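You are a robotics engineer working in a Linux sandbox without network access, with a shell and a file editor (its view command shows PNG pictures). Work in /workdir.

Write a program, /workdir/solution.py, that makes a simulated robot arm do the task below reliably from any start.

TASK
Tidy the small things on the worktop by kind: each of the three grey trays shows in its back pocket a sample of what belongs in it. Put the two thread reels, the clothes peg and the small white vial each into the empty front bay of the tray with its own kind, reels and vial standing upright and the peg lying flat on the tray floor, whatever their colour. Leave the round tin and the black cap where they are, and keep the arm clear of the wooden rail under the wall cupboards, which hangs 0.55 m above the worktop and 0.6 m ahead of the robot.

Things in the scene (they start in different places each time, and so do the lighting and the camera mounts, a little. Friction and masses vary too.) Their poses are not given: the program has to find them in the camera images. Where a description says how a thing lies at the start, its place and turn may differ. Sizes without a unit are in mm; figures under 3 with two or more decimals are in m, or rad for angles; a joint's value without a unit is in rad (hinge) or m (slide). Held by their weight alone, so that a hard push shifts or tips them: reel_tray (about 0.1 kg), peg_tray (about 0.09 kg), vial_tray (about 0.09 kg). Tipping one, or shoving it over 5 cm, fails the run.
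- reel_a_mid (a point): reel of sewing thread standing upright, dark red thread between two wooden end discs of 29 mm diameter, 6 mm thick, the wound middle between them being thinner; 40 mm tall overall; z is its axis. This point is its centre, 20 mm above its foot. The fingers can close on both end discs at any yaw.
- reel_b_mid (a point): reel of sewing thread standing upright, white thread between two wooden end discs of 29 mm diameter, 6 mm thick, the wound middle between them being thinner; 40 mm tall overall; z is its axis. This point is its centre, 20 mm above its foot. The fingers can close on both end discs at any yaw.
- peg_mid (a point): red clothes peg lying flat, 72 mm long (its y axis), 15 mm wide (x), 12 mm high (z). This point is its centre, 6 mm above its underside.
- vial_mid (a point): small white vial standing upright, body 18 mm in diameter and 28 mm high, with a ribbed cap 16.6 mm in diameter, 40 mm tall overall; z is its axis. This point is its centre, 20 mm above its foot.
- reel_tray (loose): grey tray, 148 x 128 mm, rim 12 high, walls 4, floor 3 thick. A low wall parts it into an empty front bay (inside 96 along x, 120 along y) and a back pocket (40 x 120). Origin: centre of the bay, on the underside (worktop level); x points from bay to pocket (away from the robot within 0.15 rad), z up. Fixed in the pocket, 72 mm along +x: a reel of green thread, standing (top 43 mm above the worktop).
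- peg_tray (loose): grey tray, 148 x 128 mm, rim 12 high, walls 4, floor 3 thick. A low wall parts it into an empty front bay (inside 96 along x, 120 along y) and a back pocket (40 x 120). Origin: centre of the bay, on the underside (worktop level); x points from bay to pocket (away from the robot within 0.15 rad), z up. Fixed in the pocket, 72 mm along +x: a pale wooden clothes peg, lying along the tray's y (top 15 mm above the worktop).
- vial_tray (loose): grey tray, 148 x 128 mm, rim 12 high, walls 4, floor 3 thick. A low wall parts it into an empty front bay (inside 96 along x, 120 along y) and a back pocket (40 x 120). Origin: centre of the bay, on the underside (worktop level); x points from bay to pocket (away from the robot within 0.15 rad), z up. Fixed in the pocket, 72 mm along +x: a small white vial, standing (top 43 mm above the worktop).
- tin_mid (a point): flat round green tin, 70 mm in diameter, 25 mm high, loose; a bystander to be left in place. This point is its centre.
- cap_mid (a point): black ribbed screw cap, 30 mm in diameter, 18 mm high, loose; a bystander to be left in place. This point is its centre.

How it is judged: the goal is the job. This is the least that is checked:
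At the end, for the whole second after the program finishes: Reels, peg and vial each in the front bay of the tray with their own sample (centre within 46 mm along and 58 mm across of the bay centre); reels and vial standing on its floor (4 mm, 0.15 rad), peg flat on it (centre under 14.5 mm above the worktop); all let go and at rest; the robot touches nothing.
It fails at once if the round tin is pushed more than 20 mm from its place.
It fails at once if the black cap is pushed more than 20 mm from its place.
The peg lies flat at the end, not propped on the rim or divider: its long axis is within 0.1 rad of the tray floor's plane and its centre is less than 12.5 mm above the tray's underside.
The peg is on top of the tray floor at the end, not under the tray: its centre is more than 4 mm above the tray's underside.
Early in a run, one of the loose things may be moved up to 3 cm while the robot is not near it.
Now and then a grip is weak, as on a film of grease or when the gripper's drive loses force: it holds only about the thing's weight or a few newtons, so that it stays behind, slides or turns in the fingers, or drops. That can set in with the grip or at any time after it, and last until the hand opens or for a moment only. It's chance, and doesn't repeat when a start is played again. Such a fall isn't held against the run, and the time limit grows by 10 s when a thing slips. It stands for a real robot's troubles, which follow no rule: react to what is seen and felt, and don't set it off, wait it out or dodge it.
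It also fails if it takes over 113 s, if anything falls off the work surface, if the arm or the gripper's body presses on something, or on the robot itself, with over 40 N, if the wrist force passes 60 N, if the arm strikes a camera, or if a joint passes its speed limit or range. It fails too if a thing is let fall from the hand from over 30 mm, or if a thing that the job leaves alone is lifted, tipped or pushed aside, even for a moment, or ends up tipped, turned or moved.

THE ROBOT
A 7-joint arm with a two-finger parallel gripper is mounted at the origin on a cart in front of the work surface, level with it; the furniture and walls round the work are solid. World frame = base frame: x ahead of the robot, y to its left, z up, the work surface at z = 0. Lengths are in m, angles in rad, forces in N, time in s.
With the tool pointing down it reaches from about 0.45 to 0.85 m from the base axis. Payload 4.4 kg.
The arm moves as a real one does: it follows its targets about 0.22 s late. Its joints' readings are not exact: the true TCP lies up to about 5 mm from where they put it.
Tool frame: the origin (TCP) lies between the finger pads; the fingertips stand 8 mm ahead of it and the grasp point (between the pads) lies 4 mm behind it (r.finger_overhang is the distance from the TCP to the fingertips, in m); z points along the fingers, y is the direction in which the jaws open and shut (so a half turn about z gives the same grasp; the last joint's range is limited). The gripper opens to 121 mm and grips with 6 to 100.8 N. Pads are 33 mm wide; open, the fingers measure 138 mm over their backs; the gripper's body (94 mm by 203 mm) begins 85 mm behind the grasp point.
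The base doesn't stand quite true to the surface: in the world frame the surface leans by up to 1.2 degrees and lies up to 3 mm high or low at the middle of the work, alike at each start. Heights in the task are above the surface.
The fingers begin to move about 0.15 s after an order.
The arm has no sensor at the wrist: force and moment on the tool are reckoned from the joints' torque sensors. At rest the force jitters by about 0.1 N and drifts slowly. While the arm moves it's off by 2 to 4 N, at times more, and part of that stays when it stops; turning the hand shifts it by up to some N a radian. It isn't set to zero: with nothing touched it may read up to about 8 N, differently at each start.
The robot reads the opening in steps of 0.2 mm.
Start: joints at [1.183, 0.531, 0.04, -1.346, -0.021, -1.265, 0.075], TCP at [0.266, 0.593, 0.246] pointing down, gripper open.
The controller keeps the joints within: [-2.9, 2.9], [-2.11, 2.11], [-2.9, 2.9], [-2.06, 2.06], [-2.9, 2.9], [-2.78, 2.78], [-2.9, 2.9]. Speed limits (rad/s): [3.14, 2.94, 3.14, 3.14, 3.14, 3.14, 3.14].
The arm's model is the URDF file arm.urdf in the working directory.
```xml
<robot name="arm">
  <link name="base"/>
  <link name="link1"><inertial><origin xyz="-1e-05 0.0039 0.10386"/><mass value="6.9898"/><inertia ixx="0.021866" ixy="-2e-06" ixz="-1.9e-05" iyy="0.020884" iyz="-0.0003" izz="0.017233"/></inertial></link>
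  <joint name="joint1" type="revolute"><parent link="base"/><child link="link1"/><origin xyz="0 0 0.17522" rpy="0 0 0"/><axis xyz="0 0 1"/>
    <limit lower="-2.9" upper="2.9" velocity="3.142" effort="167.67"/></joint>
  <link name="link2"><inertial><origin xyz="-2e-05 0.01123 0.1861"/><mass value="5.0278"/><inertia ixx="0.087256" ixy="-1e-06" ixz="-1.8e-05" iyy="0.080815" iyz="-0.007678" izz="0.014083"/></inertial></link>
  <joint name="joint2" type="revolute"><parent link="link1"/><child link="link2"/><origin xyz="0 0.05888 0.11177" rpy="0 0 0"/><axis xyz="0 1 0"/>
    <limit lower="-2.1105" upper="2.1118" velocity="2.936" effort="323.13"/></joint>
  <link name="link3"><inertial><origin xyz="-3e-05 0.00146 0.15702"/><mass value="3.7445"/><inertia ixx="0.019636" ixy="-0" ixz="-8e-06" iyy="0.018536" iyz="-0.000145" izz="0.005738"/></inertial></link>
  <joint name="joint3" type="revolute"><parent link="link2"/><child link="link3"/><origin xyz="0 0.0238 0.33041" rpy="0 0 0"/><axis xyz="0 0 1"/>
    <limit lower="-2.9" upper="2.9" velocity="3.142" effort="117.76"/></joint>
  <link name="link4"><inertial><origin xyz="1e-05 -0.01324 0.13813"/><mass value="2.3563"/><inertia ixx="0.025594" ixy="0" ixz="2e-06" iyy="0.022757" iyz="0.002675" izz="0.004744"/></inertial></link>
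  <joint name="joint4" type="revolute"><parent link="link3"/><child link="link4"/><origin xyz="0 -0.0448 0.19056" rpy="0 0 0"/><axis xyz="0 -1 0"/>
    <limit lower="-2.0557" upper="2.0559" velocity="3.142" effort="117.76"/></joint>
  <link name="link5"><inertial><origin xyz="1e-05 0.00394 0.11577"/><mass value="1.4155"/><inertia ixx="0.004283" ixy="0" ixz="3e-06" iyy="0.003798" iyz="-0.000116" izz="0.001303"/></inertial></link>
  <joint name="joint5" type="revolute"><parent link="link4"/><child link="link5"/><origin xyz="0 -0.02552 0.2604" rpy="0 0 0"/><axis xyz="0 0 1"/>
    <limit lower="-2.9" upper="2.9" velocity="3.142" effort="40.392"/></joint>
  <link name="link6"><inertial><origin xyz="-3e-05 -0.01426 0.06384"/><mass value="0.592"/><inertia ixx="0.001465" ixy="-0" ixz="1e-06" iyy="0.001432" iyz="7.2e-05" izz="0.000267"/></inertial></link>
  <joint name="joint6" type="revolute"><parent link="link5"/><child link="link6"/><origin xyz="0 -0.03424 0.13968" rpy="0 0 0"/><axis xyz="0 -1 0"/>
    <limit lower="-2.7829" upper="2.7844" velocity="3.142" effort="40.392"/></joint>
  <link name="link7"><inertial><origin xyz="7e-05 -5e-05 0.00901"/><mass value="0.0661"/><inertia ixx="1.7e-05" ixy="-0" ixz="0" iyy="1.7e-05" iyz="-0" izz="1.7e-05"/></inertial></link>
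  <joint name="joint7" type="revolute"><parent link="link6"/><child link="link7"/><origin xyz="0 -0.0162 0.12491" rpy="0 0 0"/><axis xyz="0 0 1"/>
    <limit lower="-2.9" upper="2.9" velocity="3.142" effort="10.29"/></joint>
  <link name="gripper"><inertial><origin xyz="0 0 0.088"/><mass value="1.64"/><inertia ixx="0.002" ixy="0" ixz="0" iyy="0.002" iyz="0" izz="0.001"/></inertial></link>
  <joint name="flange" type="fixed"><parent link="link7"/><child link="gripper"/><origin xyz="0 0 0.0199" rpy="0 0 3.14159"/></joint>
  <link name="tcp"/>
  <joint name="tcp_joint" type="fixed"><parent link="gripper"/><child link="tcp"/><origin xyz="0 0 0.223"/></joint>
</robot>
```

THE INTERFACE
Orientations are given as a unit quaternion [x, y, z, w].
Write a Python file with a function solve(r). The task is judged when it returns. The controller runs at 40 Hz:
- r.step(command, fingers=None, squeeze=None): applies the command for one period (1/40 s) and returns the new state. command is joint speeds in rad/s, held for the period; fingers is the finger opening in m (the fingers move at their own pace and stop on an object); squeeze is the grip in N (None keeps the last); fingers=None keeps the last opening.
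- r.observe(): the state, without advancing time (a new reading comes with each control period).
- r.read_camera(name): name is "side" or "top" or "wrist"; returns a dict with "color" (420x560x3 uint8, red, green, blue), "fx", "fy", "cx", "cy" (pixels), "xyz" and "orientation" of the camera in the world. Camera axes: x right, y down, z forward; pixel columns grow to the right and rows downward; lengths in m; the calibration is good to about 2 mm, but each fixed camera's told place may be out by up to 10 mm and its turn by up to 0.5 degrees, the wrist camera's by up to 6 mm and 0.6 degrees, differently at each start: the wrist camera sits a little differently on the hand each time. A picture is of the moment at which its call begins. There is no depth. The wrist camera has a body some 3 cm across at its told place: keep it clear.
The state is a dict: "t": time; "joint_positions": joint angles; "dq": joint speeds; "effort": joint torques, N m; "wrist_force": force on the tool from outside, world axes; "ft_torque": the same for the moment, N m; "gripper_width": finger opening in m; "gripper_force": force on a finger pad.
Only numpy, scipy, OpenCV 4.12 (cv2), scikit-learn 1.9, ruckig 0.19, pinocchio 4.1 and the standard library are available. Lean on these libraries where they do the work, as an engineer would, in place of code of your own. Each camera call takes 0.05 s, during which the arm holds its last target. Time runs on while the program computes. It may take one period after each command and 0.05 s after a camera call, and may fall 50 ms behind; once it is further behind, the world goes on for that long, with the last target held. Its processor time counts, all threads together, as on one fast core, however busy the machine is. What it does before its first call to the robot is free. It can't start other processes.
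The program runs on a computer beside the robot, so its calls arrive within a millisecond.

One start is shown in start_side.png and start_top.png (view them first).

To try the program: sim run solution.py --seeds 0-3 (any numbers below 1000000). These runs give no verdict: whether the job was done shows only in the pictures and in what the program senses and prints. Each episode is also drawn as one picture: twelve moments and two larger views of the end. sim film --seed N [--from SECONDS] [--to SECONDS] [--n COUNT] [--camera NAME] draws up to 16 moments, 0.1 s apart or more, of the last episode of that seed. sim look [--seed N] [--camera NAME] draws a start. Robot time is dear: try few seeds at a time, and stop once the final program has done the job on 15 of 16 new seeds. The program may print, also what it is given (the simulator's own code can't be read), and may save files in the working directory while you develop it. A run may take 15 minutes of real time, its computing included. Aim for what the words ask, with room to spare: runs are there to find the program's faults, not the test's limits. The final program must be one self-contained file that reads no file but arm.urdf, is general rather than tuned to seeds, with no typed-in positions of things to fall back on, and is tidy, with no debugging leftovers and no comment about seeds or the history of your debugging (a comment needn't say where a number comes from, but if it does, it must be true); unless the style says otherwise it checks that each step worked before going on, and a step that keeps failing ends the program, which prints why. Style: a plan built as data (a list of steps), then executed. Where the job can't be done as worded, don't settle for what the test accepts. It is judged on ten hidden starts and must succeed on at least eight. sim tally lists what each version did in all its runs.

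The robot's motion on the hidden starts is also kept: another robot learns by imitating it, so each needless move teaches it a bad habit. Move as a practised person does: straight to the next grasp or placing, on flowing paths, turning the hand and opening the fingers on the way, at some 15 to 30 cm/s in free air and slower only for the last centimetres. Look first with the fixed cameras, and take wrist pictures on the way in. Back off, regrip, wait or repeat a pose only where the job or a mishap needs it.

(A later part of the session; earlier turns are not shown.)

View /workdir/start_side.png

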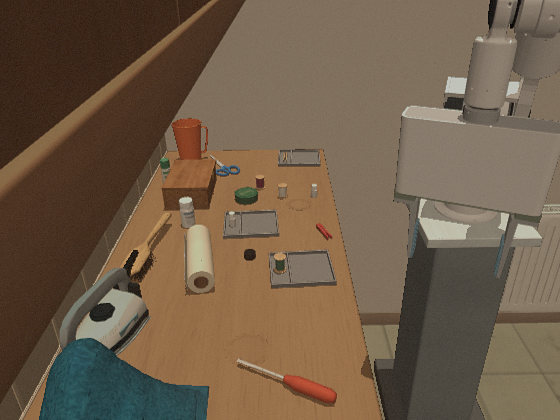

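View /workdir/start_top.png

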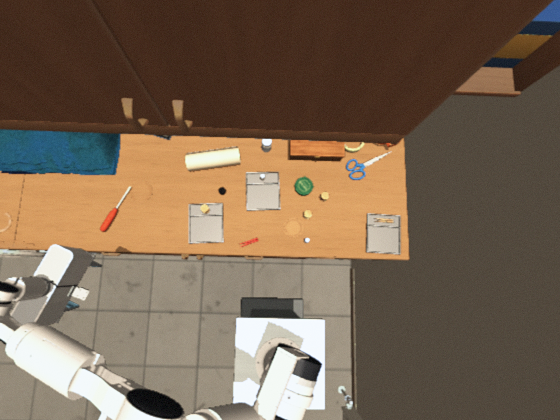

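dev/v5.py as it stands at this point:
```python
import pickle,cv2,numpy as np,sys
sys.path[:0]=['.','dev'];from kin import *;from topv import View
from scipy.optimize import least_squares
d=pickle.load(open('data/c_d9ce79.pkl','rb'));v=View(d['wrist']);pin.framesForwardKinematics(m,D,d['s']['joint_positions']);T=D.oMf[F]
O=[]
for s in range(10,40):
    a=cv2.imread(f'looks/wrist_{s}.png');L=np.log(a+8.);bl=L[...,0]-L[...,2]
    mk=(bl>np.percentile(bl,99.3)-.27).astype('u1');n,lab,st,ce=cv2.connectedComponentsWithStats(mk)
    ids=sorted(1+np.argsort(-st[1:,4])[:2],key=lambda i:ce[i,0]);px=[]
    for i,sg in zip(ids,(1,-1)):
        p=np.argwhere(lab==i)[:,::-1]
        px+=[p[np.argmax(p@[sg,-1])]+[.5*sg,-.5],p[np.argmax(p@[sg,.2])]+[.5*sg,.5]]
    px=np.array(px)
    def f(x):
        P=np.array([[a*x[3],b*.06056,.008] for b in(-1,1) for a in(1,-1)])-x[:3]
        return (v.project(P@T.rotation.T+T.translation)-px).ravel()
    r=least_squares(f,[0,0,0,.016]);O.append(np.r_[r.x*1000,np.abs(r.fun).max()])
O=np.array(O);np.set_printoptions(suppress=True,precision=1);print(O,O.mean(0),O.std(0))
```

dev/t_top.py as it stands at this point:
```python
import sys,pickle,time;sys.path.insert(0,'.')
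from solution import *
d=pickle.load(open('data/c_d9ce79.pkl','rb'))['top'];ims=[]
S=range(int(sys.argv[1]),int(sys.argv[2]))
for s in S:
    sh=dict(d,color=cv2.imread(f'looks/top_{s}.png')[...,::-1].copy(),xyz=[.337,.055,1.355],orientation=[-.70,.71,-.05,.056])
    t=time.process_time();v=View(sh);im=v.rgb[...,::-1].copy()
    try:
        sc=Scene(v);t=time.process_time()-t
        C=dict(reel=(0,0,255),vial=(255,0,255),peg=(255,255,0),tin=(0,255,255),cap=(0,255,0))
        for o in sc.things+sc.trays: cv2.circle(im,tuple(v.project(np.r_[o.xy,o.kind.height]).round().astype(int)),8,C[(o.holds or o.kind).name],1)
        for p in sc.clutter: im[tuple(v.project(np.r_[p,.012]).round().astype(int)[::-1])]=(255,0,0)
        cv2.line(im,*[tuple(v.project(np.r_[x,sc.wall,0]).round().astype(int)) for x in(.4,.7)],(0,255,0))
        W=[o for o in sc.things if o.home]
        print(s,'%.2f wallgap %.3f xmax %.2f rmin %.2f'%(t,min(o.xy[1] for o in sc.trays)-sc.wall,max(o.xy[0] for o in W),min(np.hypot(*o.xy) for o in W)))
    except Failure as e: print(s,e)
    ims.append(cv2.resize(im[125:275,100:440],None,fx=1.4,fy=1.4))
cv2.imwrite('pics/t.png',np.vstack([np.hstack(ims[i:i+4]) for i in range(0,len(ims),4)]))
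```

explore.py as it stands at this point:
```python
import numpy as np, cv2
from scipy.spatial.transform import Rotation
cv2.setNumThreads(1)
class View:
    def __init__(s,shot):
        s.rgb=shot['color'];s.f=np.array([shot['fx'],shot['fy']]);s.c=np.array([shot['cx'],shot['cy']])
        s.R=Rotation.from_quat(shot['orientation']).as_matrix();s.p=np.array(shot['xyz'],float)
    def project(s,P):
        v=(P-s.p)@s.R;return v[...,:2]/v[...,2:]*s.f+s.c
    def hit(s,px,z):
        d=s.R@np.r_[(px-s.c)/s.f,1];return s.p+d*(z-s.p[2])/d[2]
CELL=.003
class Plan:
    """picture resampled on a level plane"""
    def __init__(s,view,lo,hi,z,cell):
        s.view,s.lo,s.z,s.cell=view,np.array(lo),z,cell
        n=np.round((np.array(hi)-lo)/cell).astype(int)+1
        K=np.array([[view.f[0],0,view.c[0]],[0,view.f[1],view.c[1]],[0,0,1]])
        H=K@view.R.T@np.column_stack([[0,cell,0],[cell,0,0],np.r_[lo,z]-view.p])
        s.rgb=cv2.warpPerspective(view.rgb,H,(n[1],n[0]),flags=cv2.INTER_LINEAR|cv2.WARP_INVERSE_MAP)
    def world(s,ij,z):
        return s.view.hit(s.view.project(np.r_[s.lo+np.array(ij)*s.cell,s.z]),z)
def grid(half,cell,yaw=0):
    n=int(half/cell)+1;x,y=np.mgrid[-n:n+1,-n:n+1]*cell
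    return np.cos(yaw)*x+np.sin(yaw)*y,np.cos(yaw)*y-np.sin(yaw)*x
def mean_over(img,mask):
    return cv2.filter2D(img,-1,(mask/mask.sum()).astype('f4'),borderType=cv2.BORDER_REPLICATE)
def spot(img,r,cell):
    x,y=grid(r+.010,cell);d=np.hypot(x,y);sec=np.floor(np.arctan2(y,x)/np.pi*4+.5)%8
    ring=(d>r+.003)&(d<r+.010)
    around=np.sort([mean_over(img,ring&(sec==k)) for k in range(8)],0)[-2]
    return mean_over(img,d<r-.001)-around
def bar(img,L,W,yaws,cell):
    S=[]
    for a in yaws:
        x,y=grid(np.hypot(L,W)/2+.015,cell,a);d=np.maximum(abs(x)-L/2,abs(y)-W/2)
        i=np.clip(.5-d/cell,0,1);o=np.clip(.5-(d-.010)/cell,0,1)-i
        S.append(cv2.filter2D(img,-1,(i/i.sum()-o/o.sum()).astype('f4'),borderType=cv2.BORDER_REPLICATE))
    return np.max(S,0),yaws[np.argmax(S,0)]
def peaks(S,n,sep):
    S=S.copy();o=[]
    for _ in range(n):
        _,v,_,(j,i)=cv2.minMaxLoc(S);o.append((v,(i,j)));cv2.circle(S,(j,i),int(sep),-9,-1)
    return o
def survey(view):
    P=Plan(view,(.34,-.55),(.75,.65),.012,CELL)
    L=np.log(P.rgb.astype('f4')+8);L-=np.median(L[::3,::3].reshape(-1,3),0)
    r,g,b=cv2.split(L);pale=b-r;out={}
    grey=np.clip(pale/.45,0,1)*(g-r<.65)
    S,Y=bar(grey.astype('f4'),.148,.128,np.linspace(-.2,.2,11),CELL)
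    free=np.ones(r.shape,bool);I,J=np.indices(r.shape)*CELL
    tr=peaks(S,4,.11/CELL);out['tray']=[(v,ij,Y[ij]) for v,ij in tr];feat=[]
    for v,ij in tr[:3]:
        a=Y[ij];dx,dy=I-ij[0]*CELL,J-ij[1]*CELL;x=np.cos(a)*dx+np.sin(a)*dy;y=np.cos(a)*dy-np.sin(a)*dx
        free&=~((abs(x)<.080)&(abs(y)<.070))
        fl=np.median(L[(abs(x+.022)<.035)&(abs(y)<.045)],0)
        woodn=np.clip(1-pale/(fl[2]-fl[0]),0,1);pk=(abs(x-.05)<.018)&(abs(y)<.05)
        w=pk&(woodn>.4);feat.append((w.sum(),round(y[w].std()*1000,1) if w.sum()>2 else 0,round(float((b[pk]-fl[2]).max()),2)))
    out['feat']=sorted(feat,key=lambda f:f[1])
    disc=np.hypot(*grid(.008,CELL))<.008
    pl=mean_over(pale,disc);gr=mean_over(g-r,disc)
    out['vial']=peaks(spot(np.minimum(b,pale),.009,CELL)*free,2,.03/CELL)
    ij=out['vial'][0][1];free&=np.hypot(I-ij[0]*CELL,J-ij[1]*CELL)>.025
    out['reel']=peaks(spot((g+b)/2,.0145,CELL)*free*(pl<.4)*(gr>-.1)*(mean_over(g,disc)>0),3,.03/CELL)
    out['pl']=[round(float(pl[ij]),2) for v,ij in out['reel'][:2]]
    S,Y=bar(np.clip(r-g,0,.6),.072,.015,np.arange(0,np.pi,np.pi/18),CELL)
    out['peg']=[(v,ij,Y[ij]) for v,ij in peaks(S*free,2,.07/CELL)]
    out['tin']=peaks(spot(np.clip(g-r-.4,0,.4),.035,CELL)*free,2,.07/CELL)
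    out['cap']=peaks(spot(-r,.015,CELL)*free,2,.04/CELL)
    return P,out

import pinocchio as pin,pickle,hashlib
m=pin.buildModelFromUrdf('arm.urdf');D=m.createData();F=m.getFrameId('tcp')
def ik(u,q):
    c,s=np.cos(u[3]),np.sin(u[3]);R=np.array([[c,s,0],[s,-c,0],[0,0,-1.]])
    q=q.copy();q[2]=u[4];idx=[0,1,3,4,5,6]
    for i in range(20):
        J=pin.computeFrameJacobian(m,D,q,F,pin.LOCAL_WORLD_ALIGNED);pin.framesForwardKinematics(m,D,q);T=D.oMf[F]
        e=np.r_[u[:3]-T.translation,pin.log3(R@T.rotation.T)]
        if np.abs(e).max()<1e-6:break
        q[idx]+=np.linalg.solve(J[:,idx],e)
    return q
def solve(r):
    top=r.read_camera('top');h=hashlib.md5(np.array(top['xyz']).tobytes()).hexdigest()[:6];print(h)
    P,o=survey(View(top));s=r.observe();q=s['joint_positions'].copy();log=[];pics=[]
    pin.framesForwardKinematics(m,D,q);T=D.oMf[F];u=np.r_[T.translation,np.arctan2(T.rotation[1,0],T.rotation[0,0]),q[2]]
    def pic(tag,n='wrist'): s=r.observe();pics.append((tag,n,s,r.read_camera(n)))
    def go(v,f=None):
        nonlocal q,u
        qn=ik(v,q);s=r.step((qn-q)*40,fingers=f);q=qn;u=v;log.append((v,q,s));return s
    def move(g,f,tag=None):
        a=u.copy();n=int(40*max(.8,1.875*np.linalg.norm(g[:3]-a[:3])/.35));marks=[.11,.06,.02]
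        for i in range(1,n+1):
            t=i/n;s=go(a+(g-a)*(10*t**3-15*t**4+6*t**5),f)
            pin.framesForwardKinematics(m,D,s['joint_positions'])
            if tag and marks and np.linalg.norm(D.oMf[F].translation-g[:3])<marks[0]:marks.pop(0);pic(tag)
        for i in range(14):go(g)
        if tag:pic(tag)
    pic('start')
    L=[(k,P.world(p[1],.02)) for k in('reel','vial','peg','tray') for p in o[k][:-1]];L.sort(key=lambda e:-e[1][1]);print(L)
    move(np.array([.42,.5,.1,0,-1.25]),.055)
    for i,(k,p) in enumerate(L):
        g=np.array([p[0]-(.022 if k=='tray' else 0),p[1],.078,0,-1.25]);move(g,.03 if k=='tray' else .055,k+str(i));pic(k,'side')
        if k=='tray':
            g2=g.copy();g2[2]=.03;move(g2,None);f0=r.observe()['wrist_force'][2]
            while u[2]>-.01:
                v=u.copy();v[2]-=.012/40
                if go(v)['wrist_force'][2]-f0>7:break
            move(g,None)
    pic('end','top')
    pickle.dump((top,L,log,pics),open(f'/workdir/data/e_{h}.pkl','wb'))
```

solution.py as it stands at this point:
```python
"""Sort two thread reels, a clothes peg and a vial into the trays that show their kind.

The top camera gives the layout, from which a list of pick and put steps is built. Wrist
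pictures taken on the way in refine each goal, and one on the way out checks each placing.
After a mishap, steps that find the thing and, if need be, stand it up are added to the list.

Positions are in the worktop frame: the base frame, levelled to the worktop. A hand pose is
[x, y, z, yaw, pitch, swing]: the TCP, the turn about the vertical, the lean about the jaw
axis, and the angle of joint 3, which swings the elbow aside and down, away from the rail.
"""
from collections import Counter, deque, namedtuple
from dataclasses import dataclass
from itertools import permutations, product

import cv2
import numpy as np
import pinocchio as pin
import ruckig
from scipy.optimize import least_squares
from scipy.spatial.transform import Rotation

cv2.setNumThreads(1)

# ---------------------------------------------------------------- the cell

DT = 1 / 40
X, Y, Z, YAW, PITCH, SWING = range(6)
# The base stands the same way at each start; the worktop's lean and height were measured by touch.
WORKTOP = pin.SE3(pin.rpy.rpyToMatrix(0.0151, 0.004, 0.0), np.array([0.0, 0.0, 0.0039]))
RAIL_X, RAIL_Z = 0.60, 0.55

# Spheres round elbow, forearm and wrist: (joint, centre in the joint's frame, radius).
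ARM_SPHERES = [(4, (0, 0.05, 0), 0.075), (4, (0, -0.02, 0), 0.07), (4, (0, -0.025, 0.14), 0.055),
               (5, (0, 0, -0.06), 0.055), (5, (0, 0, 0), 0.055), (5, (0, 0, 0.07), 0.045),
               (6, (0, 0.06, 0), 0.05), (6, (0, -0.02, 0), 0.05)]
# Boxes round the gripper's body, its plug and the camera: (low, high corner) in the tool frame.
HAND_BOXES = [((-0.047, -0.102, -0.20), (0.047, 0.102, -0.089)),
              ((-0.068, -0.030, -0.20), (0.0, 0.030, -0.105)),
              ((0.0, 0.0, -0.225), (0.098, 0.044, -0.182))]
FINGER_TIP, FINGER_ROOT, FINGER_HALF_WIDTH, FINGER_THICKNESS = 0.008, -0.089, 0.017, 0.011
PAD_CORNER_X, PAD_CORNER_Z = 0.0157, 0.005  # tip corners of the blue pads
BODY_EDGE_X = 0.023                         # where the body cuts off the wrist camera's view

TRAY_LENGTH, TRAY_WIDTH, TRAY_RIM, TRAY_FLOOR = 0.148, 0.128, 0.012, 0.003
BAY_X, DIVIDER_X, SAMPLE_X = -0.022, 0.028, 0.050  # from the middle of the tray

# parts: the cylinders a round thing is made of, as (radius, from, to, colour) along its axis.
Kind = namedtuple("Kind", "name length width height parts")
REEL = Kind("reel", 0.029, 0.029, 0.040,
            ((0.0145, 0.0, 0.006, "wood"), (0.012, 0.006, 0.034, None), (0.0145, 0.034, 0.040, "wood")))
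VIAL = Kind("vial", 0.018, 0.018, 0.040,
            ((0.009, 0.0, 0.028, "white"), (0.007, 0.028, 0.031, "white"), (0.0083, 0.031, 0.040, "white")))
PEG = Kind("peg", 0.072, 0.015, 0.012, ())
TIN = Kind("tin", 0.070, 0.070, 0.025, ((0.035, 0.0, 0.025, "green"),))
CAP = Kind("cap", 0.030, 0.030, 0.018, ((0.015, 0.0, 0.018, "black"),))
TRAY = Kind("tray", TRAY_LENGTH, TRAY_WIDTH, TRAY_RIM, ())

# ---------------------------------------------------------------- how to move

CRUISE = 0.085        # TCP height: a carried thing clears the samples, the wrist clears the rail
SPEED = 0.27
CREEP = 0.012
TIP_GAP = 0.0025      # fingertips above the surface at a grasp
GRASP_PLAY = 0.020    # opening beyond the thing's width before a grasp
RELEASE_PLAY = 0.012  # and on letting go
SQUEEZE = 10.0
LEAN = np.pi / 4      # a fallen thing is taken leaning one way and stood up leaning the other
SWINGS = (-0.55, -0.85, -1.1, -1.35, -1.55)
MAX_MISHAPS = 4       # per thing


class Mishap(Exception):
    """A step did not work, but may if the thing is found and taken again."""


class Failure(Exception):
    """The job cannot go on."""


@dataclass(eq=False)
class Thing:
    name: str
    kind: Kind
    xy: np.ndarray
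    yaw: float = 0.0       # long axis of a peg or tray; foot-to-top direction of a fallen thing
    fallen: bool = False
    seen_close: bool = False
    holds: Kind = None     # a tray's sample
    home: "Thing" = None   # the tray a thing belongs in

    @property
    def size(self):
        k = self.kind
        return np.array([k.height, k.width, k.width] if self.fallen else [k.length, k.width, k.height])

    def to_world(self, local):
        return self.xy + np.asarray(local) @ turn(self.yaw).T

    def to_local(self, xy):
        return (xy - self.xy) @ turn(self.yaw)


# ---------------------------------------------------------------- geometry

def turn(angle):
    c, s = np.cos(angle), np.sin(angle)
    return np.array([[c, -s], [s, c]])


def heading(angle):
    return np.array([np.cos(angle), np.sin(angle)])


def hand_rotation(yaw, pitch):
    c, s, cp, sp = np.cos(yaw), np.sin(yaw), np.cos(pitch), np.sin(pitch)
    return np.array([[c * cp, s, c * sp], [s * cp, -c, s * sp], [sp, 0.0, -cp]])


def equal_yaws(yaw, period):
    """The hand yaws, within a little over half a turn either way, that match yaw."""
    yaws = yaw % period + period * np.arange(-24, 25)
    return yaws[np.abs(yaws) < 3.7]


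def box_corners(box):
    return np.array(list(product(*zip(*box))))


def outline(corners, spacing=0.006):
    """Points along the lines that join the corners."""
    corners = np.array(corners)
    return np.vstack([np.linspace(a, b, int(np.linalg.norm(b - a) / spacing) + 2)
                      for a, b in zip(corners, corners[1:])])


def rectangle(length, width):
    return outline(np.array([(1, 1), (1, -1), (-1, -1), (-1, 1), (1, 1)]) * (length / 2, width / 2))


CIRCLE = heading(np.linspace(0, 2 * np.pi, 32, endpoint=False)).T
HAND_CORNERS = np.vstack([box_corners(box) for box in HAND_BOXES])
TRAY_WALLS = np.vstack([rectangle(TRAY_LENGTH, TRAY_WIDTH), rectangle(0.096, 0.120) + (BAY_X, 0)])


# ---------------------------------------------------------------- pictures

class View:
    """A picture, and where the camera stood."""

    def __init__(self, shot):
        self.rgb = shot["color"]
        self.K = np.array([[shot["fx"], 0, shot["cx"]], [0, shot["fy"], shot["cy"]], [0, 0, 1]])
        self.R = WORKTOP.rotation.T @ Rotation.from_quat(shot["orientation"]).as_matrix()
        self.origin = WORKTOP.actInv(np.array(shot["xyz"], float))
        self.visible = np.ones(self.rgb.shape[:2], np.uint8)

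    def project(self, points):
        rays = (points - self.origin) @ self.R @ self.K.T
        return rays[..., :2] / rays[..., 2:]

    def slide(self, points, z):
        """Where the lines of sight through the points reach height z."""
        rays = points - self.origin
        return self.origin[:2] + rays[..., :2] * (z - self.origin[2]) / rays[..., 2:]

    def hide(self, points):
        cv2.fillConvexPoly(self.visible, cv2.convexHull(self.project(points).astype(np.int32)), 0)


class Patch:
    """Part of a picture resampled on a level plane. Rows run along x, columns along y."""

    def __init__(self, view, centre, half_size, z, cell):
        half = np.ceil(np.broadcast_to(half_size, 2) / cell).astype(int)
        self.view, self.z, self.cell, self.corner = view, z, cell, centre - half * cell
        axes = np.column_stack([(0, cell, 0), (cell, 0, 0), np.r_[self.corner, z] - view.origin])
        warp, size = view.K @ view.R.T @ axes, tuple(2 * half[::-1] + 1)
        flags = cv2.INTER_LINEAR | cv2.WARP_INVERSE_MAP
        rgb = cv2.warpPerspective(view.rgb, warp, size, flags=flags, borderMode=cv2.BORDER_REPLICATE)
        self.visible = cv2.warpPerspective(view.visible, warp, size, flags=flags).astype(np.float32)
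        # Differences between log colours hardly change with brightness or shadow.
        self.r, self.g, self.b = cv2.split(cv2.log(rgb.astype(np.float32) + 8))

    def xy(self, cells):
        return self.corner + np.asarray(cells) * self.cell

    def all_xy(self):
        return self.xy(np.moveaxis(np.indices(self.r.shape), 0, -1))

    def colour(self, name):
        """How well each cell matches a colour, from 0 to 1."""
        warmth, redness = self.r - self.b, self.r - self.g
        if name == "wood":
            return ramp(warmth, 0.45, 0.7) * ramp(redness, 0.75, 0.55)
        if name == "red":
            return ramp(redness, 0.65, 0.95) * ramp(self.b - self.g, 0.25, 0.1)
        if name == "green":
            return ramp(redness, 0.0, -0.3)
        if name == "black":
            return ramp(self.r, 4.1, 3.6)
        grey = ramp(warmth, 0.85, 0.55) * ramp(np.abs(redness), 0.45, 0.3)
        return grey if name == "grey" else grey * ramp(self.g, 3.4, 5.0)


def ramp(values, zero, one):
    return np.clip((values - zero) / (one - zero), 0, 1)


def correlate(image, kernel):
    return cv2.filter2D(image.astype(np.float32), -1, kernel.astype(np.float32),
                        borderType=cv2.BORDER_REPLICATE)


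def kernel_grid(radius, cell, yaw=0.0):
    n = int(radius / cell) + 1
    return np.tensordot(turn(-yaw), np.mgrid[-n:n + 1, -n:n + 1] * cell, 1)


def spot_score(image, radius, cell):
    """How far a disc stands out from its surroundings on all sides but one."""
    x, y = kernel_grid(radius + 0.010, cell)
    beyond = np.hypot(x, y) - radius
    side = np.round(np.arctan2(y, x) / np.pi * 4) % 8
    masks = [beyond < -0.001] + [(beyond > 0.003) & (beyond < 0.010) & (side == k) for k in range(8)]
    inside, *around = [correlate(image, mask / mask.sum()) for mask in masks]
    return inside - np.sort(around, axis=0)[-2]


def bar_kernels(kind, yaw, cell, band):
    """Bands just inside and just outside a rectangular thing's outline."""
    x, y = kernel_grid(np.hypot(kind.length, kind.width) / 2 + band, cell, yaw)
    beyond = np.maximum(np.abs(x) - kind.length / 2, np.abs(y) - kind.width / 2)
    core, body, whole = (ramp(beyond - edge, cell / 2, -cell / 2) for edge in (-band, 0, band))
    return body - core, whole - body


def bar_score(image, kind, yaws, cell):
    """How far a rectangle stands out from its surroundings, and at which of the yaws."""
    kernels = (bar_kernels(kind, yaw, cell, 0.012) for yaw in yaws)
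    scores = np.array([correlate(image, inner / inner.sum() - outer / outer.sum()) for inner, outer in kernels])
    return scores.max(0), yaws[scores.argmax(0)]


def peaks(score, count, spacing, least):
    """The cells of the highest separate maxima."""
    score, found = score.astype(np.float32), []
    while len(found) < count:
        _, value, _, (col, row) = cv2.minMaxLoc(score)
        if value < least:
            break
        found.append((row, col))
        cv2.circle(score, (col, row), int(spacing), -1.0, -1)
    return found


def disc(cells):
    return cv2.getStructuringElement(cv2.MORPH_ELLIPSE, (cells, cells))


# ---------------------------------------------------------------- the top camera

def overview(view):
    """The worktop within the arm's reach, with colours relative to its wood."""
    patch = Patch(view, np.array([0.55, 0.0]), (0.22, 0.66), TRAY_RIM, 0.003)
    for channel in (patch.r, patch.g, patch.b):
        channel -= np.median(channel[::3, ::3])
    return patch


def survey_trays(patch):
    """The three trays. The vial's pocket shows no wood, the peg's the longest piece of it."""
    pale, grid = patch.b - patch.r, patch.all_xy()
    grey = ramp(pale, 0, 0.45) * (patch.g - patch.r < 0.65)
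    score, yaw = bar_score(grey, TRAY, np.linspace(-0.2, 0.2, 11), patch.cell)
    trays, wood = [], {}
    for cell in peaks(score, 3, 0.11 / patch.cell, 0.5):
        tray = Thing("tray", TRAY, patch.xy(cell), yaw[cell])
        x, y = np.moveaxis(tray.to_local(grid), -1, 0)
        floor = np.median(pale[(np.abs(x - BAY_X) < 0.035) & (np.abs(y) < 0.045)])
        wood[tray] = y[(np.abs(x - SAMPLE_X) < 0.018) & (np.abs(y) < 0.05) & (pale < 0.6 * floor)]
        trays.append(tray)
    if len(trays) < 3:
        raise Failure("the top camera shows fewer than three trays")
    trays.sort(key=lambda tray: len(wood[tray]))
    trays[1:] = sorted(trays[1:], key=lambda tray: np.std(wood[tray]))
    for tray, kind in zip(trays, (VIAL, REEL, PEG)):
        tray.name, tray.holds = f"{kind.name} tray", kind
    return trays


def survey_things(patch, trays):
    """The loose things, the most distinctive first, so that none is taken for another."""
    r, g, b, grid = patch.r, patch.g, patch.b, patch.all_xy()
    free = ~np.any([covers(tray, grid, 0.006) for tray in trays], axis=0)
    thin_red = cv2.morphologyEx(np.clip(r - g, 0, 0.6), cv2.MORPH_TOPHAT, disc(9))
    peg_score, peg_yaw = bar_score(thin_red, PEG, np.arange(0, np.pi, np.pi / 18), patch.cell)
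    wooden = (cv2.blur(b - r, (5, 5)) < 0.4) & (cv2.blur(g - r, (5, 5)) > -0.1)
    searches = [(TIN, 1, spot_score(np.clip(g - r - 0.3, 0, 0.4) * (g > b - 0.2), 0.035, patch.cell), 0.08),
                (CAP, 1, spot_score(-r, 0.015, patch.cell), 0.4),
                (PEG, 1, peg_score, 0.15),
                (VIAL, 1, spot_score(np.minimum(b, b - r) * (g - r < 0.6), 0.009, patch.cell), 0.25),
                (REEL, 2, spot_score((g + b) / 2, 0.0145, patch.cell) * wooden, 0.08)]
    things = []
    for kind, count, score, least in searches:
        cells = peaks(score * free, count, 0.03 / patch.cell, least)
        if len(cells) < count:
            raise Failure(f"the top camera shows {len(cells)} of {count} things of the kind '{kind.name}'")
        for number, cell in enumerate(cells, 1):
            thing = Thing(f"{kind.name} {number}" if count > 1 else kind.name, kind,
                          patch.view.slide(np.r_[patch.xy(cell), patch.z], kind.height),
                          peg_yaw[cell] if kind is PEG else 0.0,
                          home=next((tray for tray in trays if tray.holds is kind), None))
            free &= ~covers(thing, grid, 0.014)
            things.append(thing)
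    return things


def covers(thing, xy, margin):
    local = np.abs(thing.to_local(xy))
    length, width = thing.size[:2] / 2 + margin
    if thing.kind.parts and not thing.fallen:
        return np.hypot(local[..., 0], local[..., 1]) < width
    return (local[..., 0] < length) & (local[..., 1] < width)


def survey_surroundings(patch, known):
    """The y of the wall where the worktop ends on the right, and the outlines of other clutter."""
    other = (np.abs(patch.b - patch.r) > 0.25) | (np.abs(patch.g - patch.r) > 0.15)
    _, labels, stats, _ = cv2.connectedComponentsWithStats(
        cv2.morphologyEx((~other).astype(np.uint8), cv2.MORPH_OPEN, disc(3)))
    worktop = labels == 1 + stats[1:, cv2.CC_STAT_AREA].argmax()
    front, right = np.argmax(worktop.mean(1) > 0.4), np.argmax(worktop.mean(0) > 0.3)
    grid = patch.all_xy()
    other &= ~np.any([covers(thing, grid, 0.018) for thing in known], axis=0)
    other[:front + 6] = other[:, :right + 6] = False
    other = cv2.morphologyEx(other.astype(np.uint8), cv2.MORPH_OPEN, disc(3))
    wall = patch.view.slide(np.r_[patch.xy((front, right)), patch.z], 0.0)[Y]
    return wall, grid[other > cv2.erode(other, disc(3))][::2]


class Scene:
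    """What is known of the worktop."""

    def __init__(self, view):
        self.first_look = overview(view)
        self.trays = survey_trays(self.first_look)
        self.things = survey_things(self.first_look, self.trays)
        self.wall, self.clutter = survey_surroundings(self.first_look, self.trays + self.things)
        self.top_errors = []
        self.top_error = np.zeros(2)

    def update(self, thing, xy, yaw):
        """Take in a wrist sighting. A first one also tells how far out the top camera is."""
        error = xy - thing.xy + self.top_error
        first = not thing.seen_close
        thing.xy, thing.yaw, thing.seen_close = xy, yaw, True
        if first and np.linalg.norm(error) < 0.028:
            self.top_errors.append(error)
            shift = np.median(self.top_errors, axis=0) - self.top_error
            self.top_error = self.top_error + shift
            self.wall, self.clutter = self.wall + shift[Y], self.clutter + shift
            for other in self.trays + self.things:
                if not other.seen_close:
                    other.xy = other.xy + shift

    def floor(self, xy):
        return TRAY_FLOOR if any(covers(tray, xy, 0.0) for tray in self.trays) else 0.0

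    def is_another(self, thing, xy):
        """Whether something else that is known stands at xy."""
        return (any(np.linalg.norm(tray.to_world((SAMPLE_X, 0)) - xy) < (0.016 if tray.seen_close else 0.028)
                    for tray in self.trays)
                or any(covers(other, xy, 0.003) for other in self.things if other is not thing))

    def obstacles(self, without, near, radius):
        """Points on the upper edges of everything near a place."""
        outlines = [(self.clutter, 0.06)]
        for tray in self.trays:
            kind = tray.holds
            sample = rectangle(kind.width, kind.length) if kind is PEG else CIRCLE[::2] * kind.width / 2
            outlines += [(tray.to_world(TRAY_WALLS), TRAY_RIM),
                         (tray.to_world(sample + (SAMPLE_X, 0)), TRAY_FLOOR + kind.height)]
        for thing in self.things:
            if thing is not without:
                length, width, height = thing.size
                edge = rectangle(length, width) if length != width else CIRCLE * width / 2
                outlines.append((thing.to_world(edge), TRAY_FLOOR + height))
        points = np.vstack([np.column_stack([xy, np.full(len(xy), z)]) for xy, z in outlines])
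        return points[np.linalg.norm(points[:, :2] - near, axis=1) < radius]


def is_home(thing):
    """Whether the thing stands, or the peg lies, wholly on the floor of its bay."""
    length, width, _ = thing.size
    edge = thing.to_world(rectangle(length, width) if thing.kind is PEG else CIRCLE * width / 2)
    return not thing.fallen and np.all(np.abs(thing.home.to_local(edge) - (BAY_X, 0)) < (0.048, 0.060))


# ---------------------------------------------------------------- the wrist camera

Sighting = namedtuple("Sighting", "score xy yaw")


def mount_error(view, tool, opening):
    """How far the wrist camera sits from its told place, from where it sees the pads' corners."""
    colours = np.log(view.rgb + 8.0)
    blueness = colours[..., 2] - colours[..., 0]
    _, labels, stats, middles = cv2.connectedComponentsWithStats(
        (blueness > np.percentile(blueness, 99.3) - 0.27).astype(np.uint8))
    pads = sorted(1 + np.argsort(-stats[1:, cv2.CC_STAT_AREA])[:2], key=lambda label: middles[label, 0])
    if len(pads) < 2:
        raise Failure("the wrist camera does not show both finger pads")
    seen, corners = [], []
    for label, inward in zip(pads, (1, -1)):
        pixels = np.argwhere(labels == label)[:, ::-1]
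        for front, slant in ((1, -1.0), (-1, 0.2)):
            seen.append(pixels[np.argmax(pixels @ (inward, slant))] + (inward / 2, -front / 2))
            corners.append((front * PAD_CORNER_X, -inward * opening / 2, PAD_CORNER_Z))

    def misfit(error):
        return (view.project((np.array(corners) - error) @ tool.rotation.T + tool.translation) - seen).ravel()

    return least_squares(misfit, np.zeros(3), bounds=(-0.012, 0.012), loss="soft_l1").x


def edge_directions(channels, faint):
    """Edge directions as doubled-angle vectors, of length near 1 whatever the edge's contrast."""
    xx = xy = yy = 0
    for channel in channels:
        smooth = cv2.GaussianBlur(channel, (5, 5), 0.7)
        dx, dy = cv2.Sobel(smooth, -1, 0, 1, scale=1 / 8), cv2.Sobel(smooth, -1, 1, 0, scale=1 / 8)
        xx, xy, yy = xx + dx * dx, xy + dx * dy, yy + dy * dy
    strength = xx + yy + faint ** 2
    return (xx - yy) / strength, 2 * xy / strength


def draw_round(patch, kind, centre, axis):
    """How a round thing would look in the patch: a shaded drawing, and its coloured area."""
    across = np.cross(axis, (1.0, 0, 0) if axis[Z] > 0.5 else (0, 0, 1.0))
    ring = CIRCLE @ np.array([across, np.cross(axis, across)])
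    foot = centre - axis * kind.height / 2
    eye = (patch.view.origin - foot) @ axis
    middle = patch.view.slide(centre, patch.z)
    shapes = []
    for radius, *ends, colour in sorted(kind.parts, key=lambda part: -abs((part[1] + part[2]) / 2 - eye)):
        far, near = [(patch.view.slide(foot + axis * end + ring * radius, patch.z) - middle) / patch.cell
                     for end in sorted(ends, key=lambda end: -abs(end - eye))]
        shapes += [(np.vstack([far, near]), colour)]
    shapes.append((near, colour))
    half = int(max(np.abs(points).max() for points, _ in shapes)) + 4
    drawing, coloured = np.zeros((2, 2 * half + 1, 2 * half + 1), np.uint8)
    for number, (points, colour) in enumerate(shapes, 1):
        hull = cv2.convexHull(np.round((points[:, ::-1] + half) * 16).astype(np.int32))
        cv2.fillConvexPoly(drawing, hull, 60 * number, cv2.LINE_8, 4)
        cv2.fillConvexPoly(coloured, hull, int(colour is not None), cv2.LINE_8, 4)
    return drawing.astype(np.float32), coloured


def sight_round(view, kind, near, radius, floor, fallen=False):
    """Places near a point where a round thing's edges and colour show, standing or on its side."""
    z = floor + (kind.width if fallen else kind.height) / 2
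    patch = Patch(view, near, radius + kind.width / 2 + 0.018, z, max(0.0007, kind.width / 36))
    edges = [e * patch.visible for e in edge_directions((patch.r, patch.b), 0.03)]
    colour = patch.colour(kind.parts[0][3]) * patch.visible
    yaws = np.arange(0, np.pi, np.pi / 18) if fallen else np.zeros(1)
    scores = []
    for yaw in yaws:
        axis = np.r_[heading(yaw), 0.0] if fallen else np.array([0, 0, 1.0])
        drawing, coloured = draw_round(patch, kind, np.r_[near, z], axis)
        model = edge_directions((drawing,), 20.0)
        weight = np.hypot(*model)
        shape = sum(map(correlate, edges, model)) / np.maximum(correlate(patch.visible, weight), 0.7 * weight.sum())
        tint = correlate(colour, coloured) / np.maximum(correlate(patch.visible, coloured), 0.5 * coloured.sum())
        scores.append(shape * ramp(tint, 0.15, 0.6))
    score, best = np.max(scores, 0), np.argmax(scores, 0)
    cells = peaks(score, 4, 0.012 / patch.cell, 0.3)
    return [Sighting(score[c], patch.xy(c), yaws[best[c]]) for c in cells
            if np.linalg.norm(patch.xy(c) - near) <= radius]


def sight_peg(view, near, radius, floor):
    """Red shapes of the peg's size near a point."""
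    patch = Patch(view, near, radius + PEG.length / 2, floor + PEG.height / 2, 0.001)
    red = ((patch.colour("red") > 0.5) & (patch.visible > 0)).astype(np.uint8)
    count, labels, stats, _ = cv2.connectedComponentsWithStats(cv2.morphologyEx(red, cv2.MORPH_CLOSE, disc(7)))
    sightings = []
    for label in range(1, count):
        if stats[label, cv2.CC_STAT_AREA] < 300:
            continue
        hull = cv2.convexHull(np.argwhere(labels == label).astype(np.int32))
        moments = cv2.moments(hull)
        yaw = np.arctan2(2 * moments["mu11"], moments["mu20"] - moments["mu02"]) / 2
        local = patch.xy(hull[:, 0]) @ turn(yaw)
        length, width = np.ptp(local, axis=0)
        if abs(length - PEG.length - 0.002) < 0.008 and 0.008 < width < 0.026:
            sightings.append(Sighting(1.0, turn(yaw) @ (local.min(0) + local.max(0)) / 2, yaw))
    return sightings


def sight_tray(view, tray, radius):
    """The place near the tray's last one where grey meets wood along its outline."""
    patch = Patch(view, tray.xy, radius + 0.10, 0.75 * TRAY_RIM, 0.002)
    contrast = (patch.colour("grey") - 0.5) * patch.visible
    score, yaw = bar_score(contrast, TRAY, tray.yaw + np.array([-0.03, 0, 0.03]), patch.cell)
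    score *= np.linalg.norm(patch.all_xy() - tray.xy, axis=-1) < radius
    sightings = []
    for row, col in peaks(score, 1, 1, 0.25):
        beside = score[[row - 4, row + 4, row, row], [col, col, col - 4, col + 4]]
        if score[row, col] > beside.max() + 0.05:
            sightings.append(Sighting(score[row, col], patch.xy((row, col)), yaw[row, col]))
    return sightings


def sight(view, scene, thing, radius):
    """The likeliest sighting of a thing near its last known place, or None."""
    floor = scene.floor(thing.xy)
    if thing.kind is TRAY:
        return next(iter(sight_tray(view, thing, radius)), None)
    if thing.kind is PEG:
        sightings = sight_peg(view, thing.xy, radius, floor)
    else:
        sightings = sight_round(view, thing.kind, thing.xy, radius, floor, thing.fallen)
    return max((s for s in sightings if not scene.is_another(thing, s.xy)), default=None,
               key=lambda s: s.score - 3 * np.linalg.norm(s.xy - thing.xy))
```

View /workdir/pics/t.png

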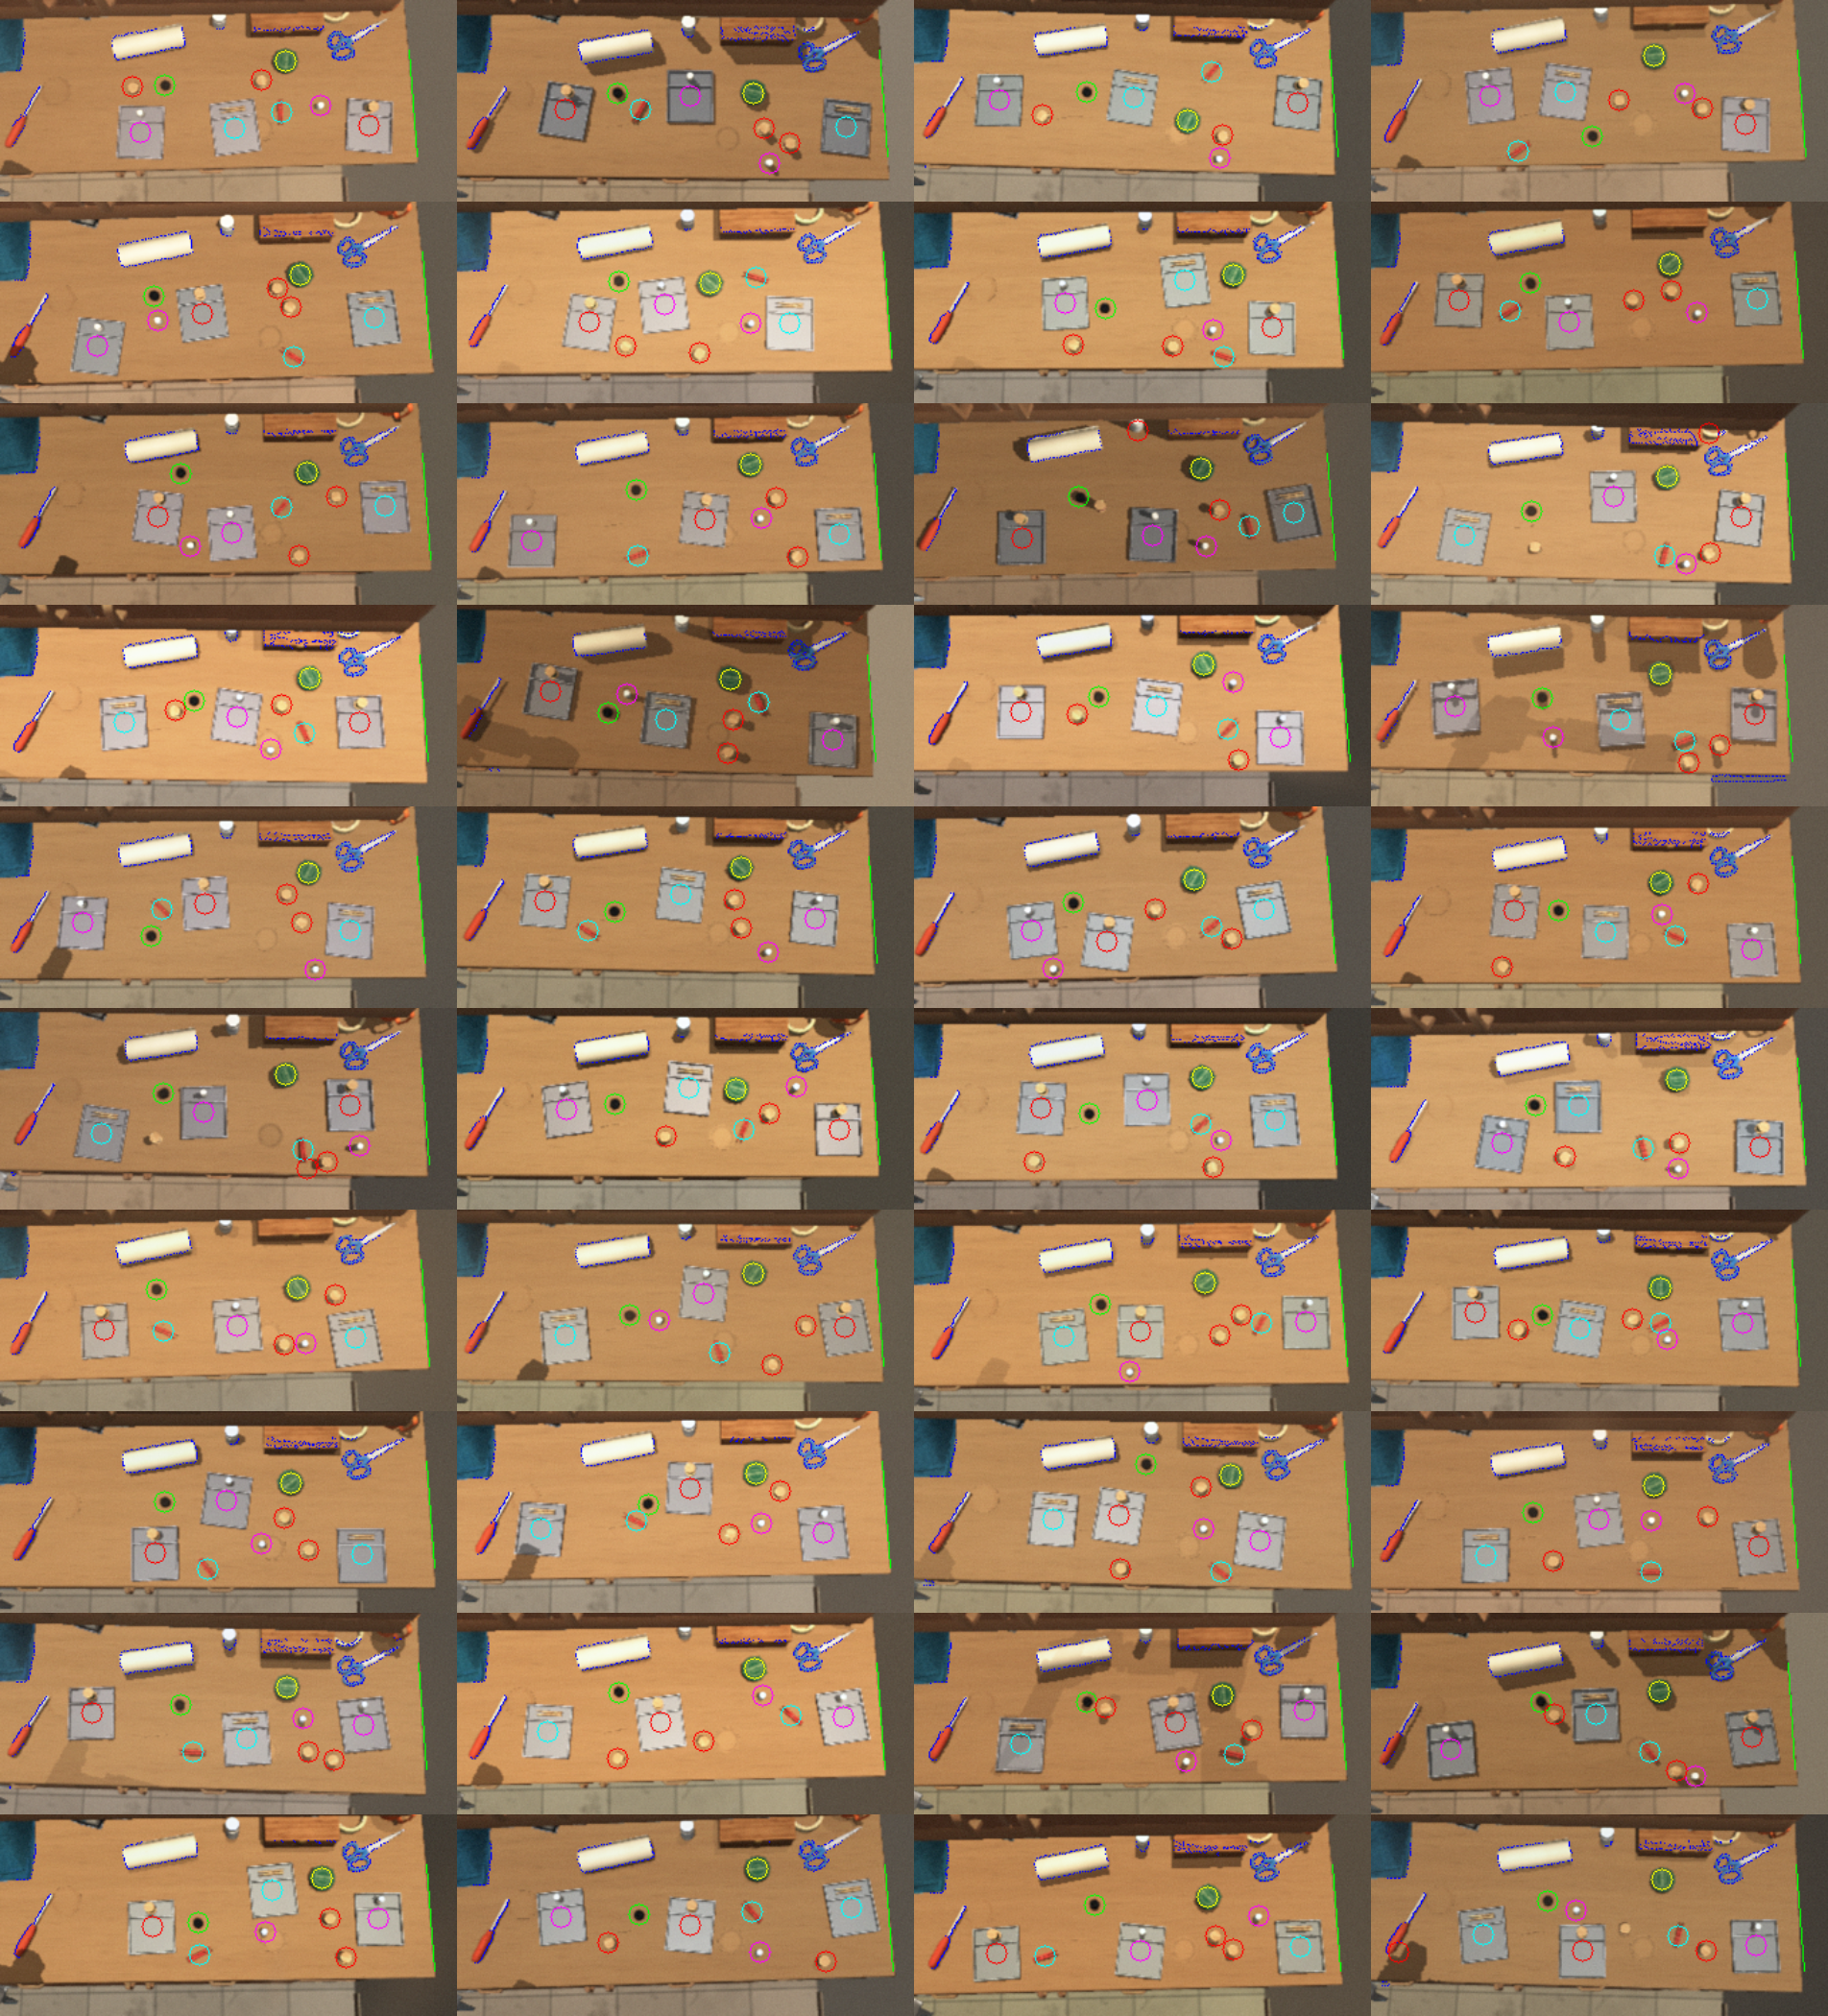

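```bash
cd /workdir; (for s in $(seq 50 89); do p=$(sim look --seed $s --camera top | awk '{print $2}'); mv $p looks/top_$s.png; done)
python3 - <<'E'
s=open('solution.py').read()
s=s.replace('''    wooden = (cv2.blur(b - r, (5, 5)) < 0.4) & (cv2.blur(g - r, (5, 5)) > -0.1)
''','''    wooden = cv2.blur(((np.abs(b - r - 0.08) < 0.22) & (np.abs(g - r - 0.08) < 0.16)).astype(np.float32), (13, 13))
    light = np.clip((g + b) / 2, -0.4, 0.35)
    light = np.maximum(light, 0.45 * light)
''').replace("spot_score((g + b) / 2, 0.0145, patch.cell) * wooden, 0.08)","spot_score(light, 0.0145, patch.cell) * ramp(wooden, 0.65, 0.85), 0.06)")
open('solution.py','w').write(s)
E
cat > dev/t_marg.py <<'E'
import sys,pickle,time;sys.path.insert(0,'.')
import solution as S;from solution import *
d=pickle.load(open('data/c_d9ce79.pkl','rb'))['top'];op=S.peaks;rec=[]
def pk(score,count,sp,least):
    c=op(score,count+1,sp,-.5);rec[-1].append((score[c[-2]],score[c[-1]]));return op(score,count,sp,least)
S.peaks=pk
for s in range(10,90):
    rec.append([]);Scene(View(dict(d,color=cv2.imread(f'looks/top_{s}.png')[...,::-1].copy(),xyz=[.337,.055,1.355],orientation=[-.70,.71,-.05,.056])))
R=np.array(rec)
for i,n in enumerate('tray tin cap peg vial reel'.split()):
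    ra=R[:,i,1]/R[:,i,0];print(n,'min true %.2f max false %.2f'%(R[:,i,0].min(),R[:,i,1].max()),[(int(k+10),round(float(ra[k]),2)) for k in np.argsort(-ra)[:4]])
E
python3 dev/t_marg.py
python3 - <<'E'
import pickle,cv2,numpy as np
I=[]
for h,l in(('215bfd',[(5,55,145),(13,435,168),(5,437,260),(12,68,122),(25,395,212)]),('82d916',[(5,448,205),(9,88,228),(16,497,178),(24,465,32),(28,78,245)])):
    W=[p for p in pickle.load(open(f'/workdir/data/e_{h}.pkl','rb'))[3] if p[1]=='wrist']
    I.append(np.hstack([cv2.resize(cv2.getRectSubPix(W[i][3]['color'],(90,90),(x,y))[...,::-1],None,fx=4,fy=4,interpolation=cv2.INTER_CUBIC) for i,x,y in l]))
cv2.imwrite('/workdir/pics/s.png',np.vstack(I))
E
```

View /workdir/pics/s.png

```text
tray min true 0.69 max false 0.36 [(53, 0.45), (89, 0.44), (28, 0.43), (47, 0.43)]
tin min true 0.19 max false 0.00 [(32, 0.0), (81, 0.0), (76, 0.0), (67, 0.0)]
cap min true 0.74 max false 0.80 [(59, 0.74), (15, 0.65), (24, 0.64), (19, 0.63)]
peg min true 0.29 max false 0.25 [(71, 0.68), (42, 0.62), (51, 0.61), (36, 0.6)]
vial min true 0.49 max false 0.47 [(52, 0.73), (76, 0.71), (44, 0.68), (20, 0.66)]
reel min true 0.12 max false 0.20 [(70, 0.94), (21, 0.93), (68, 0.85), (20, 0.69)]
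```

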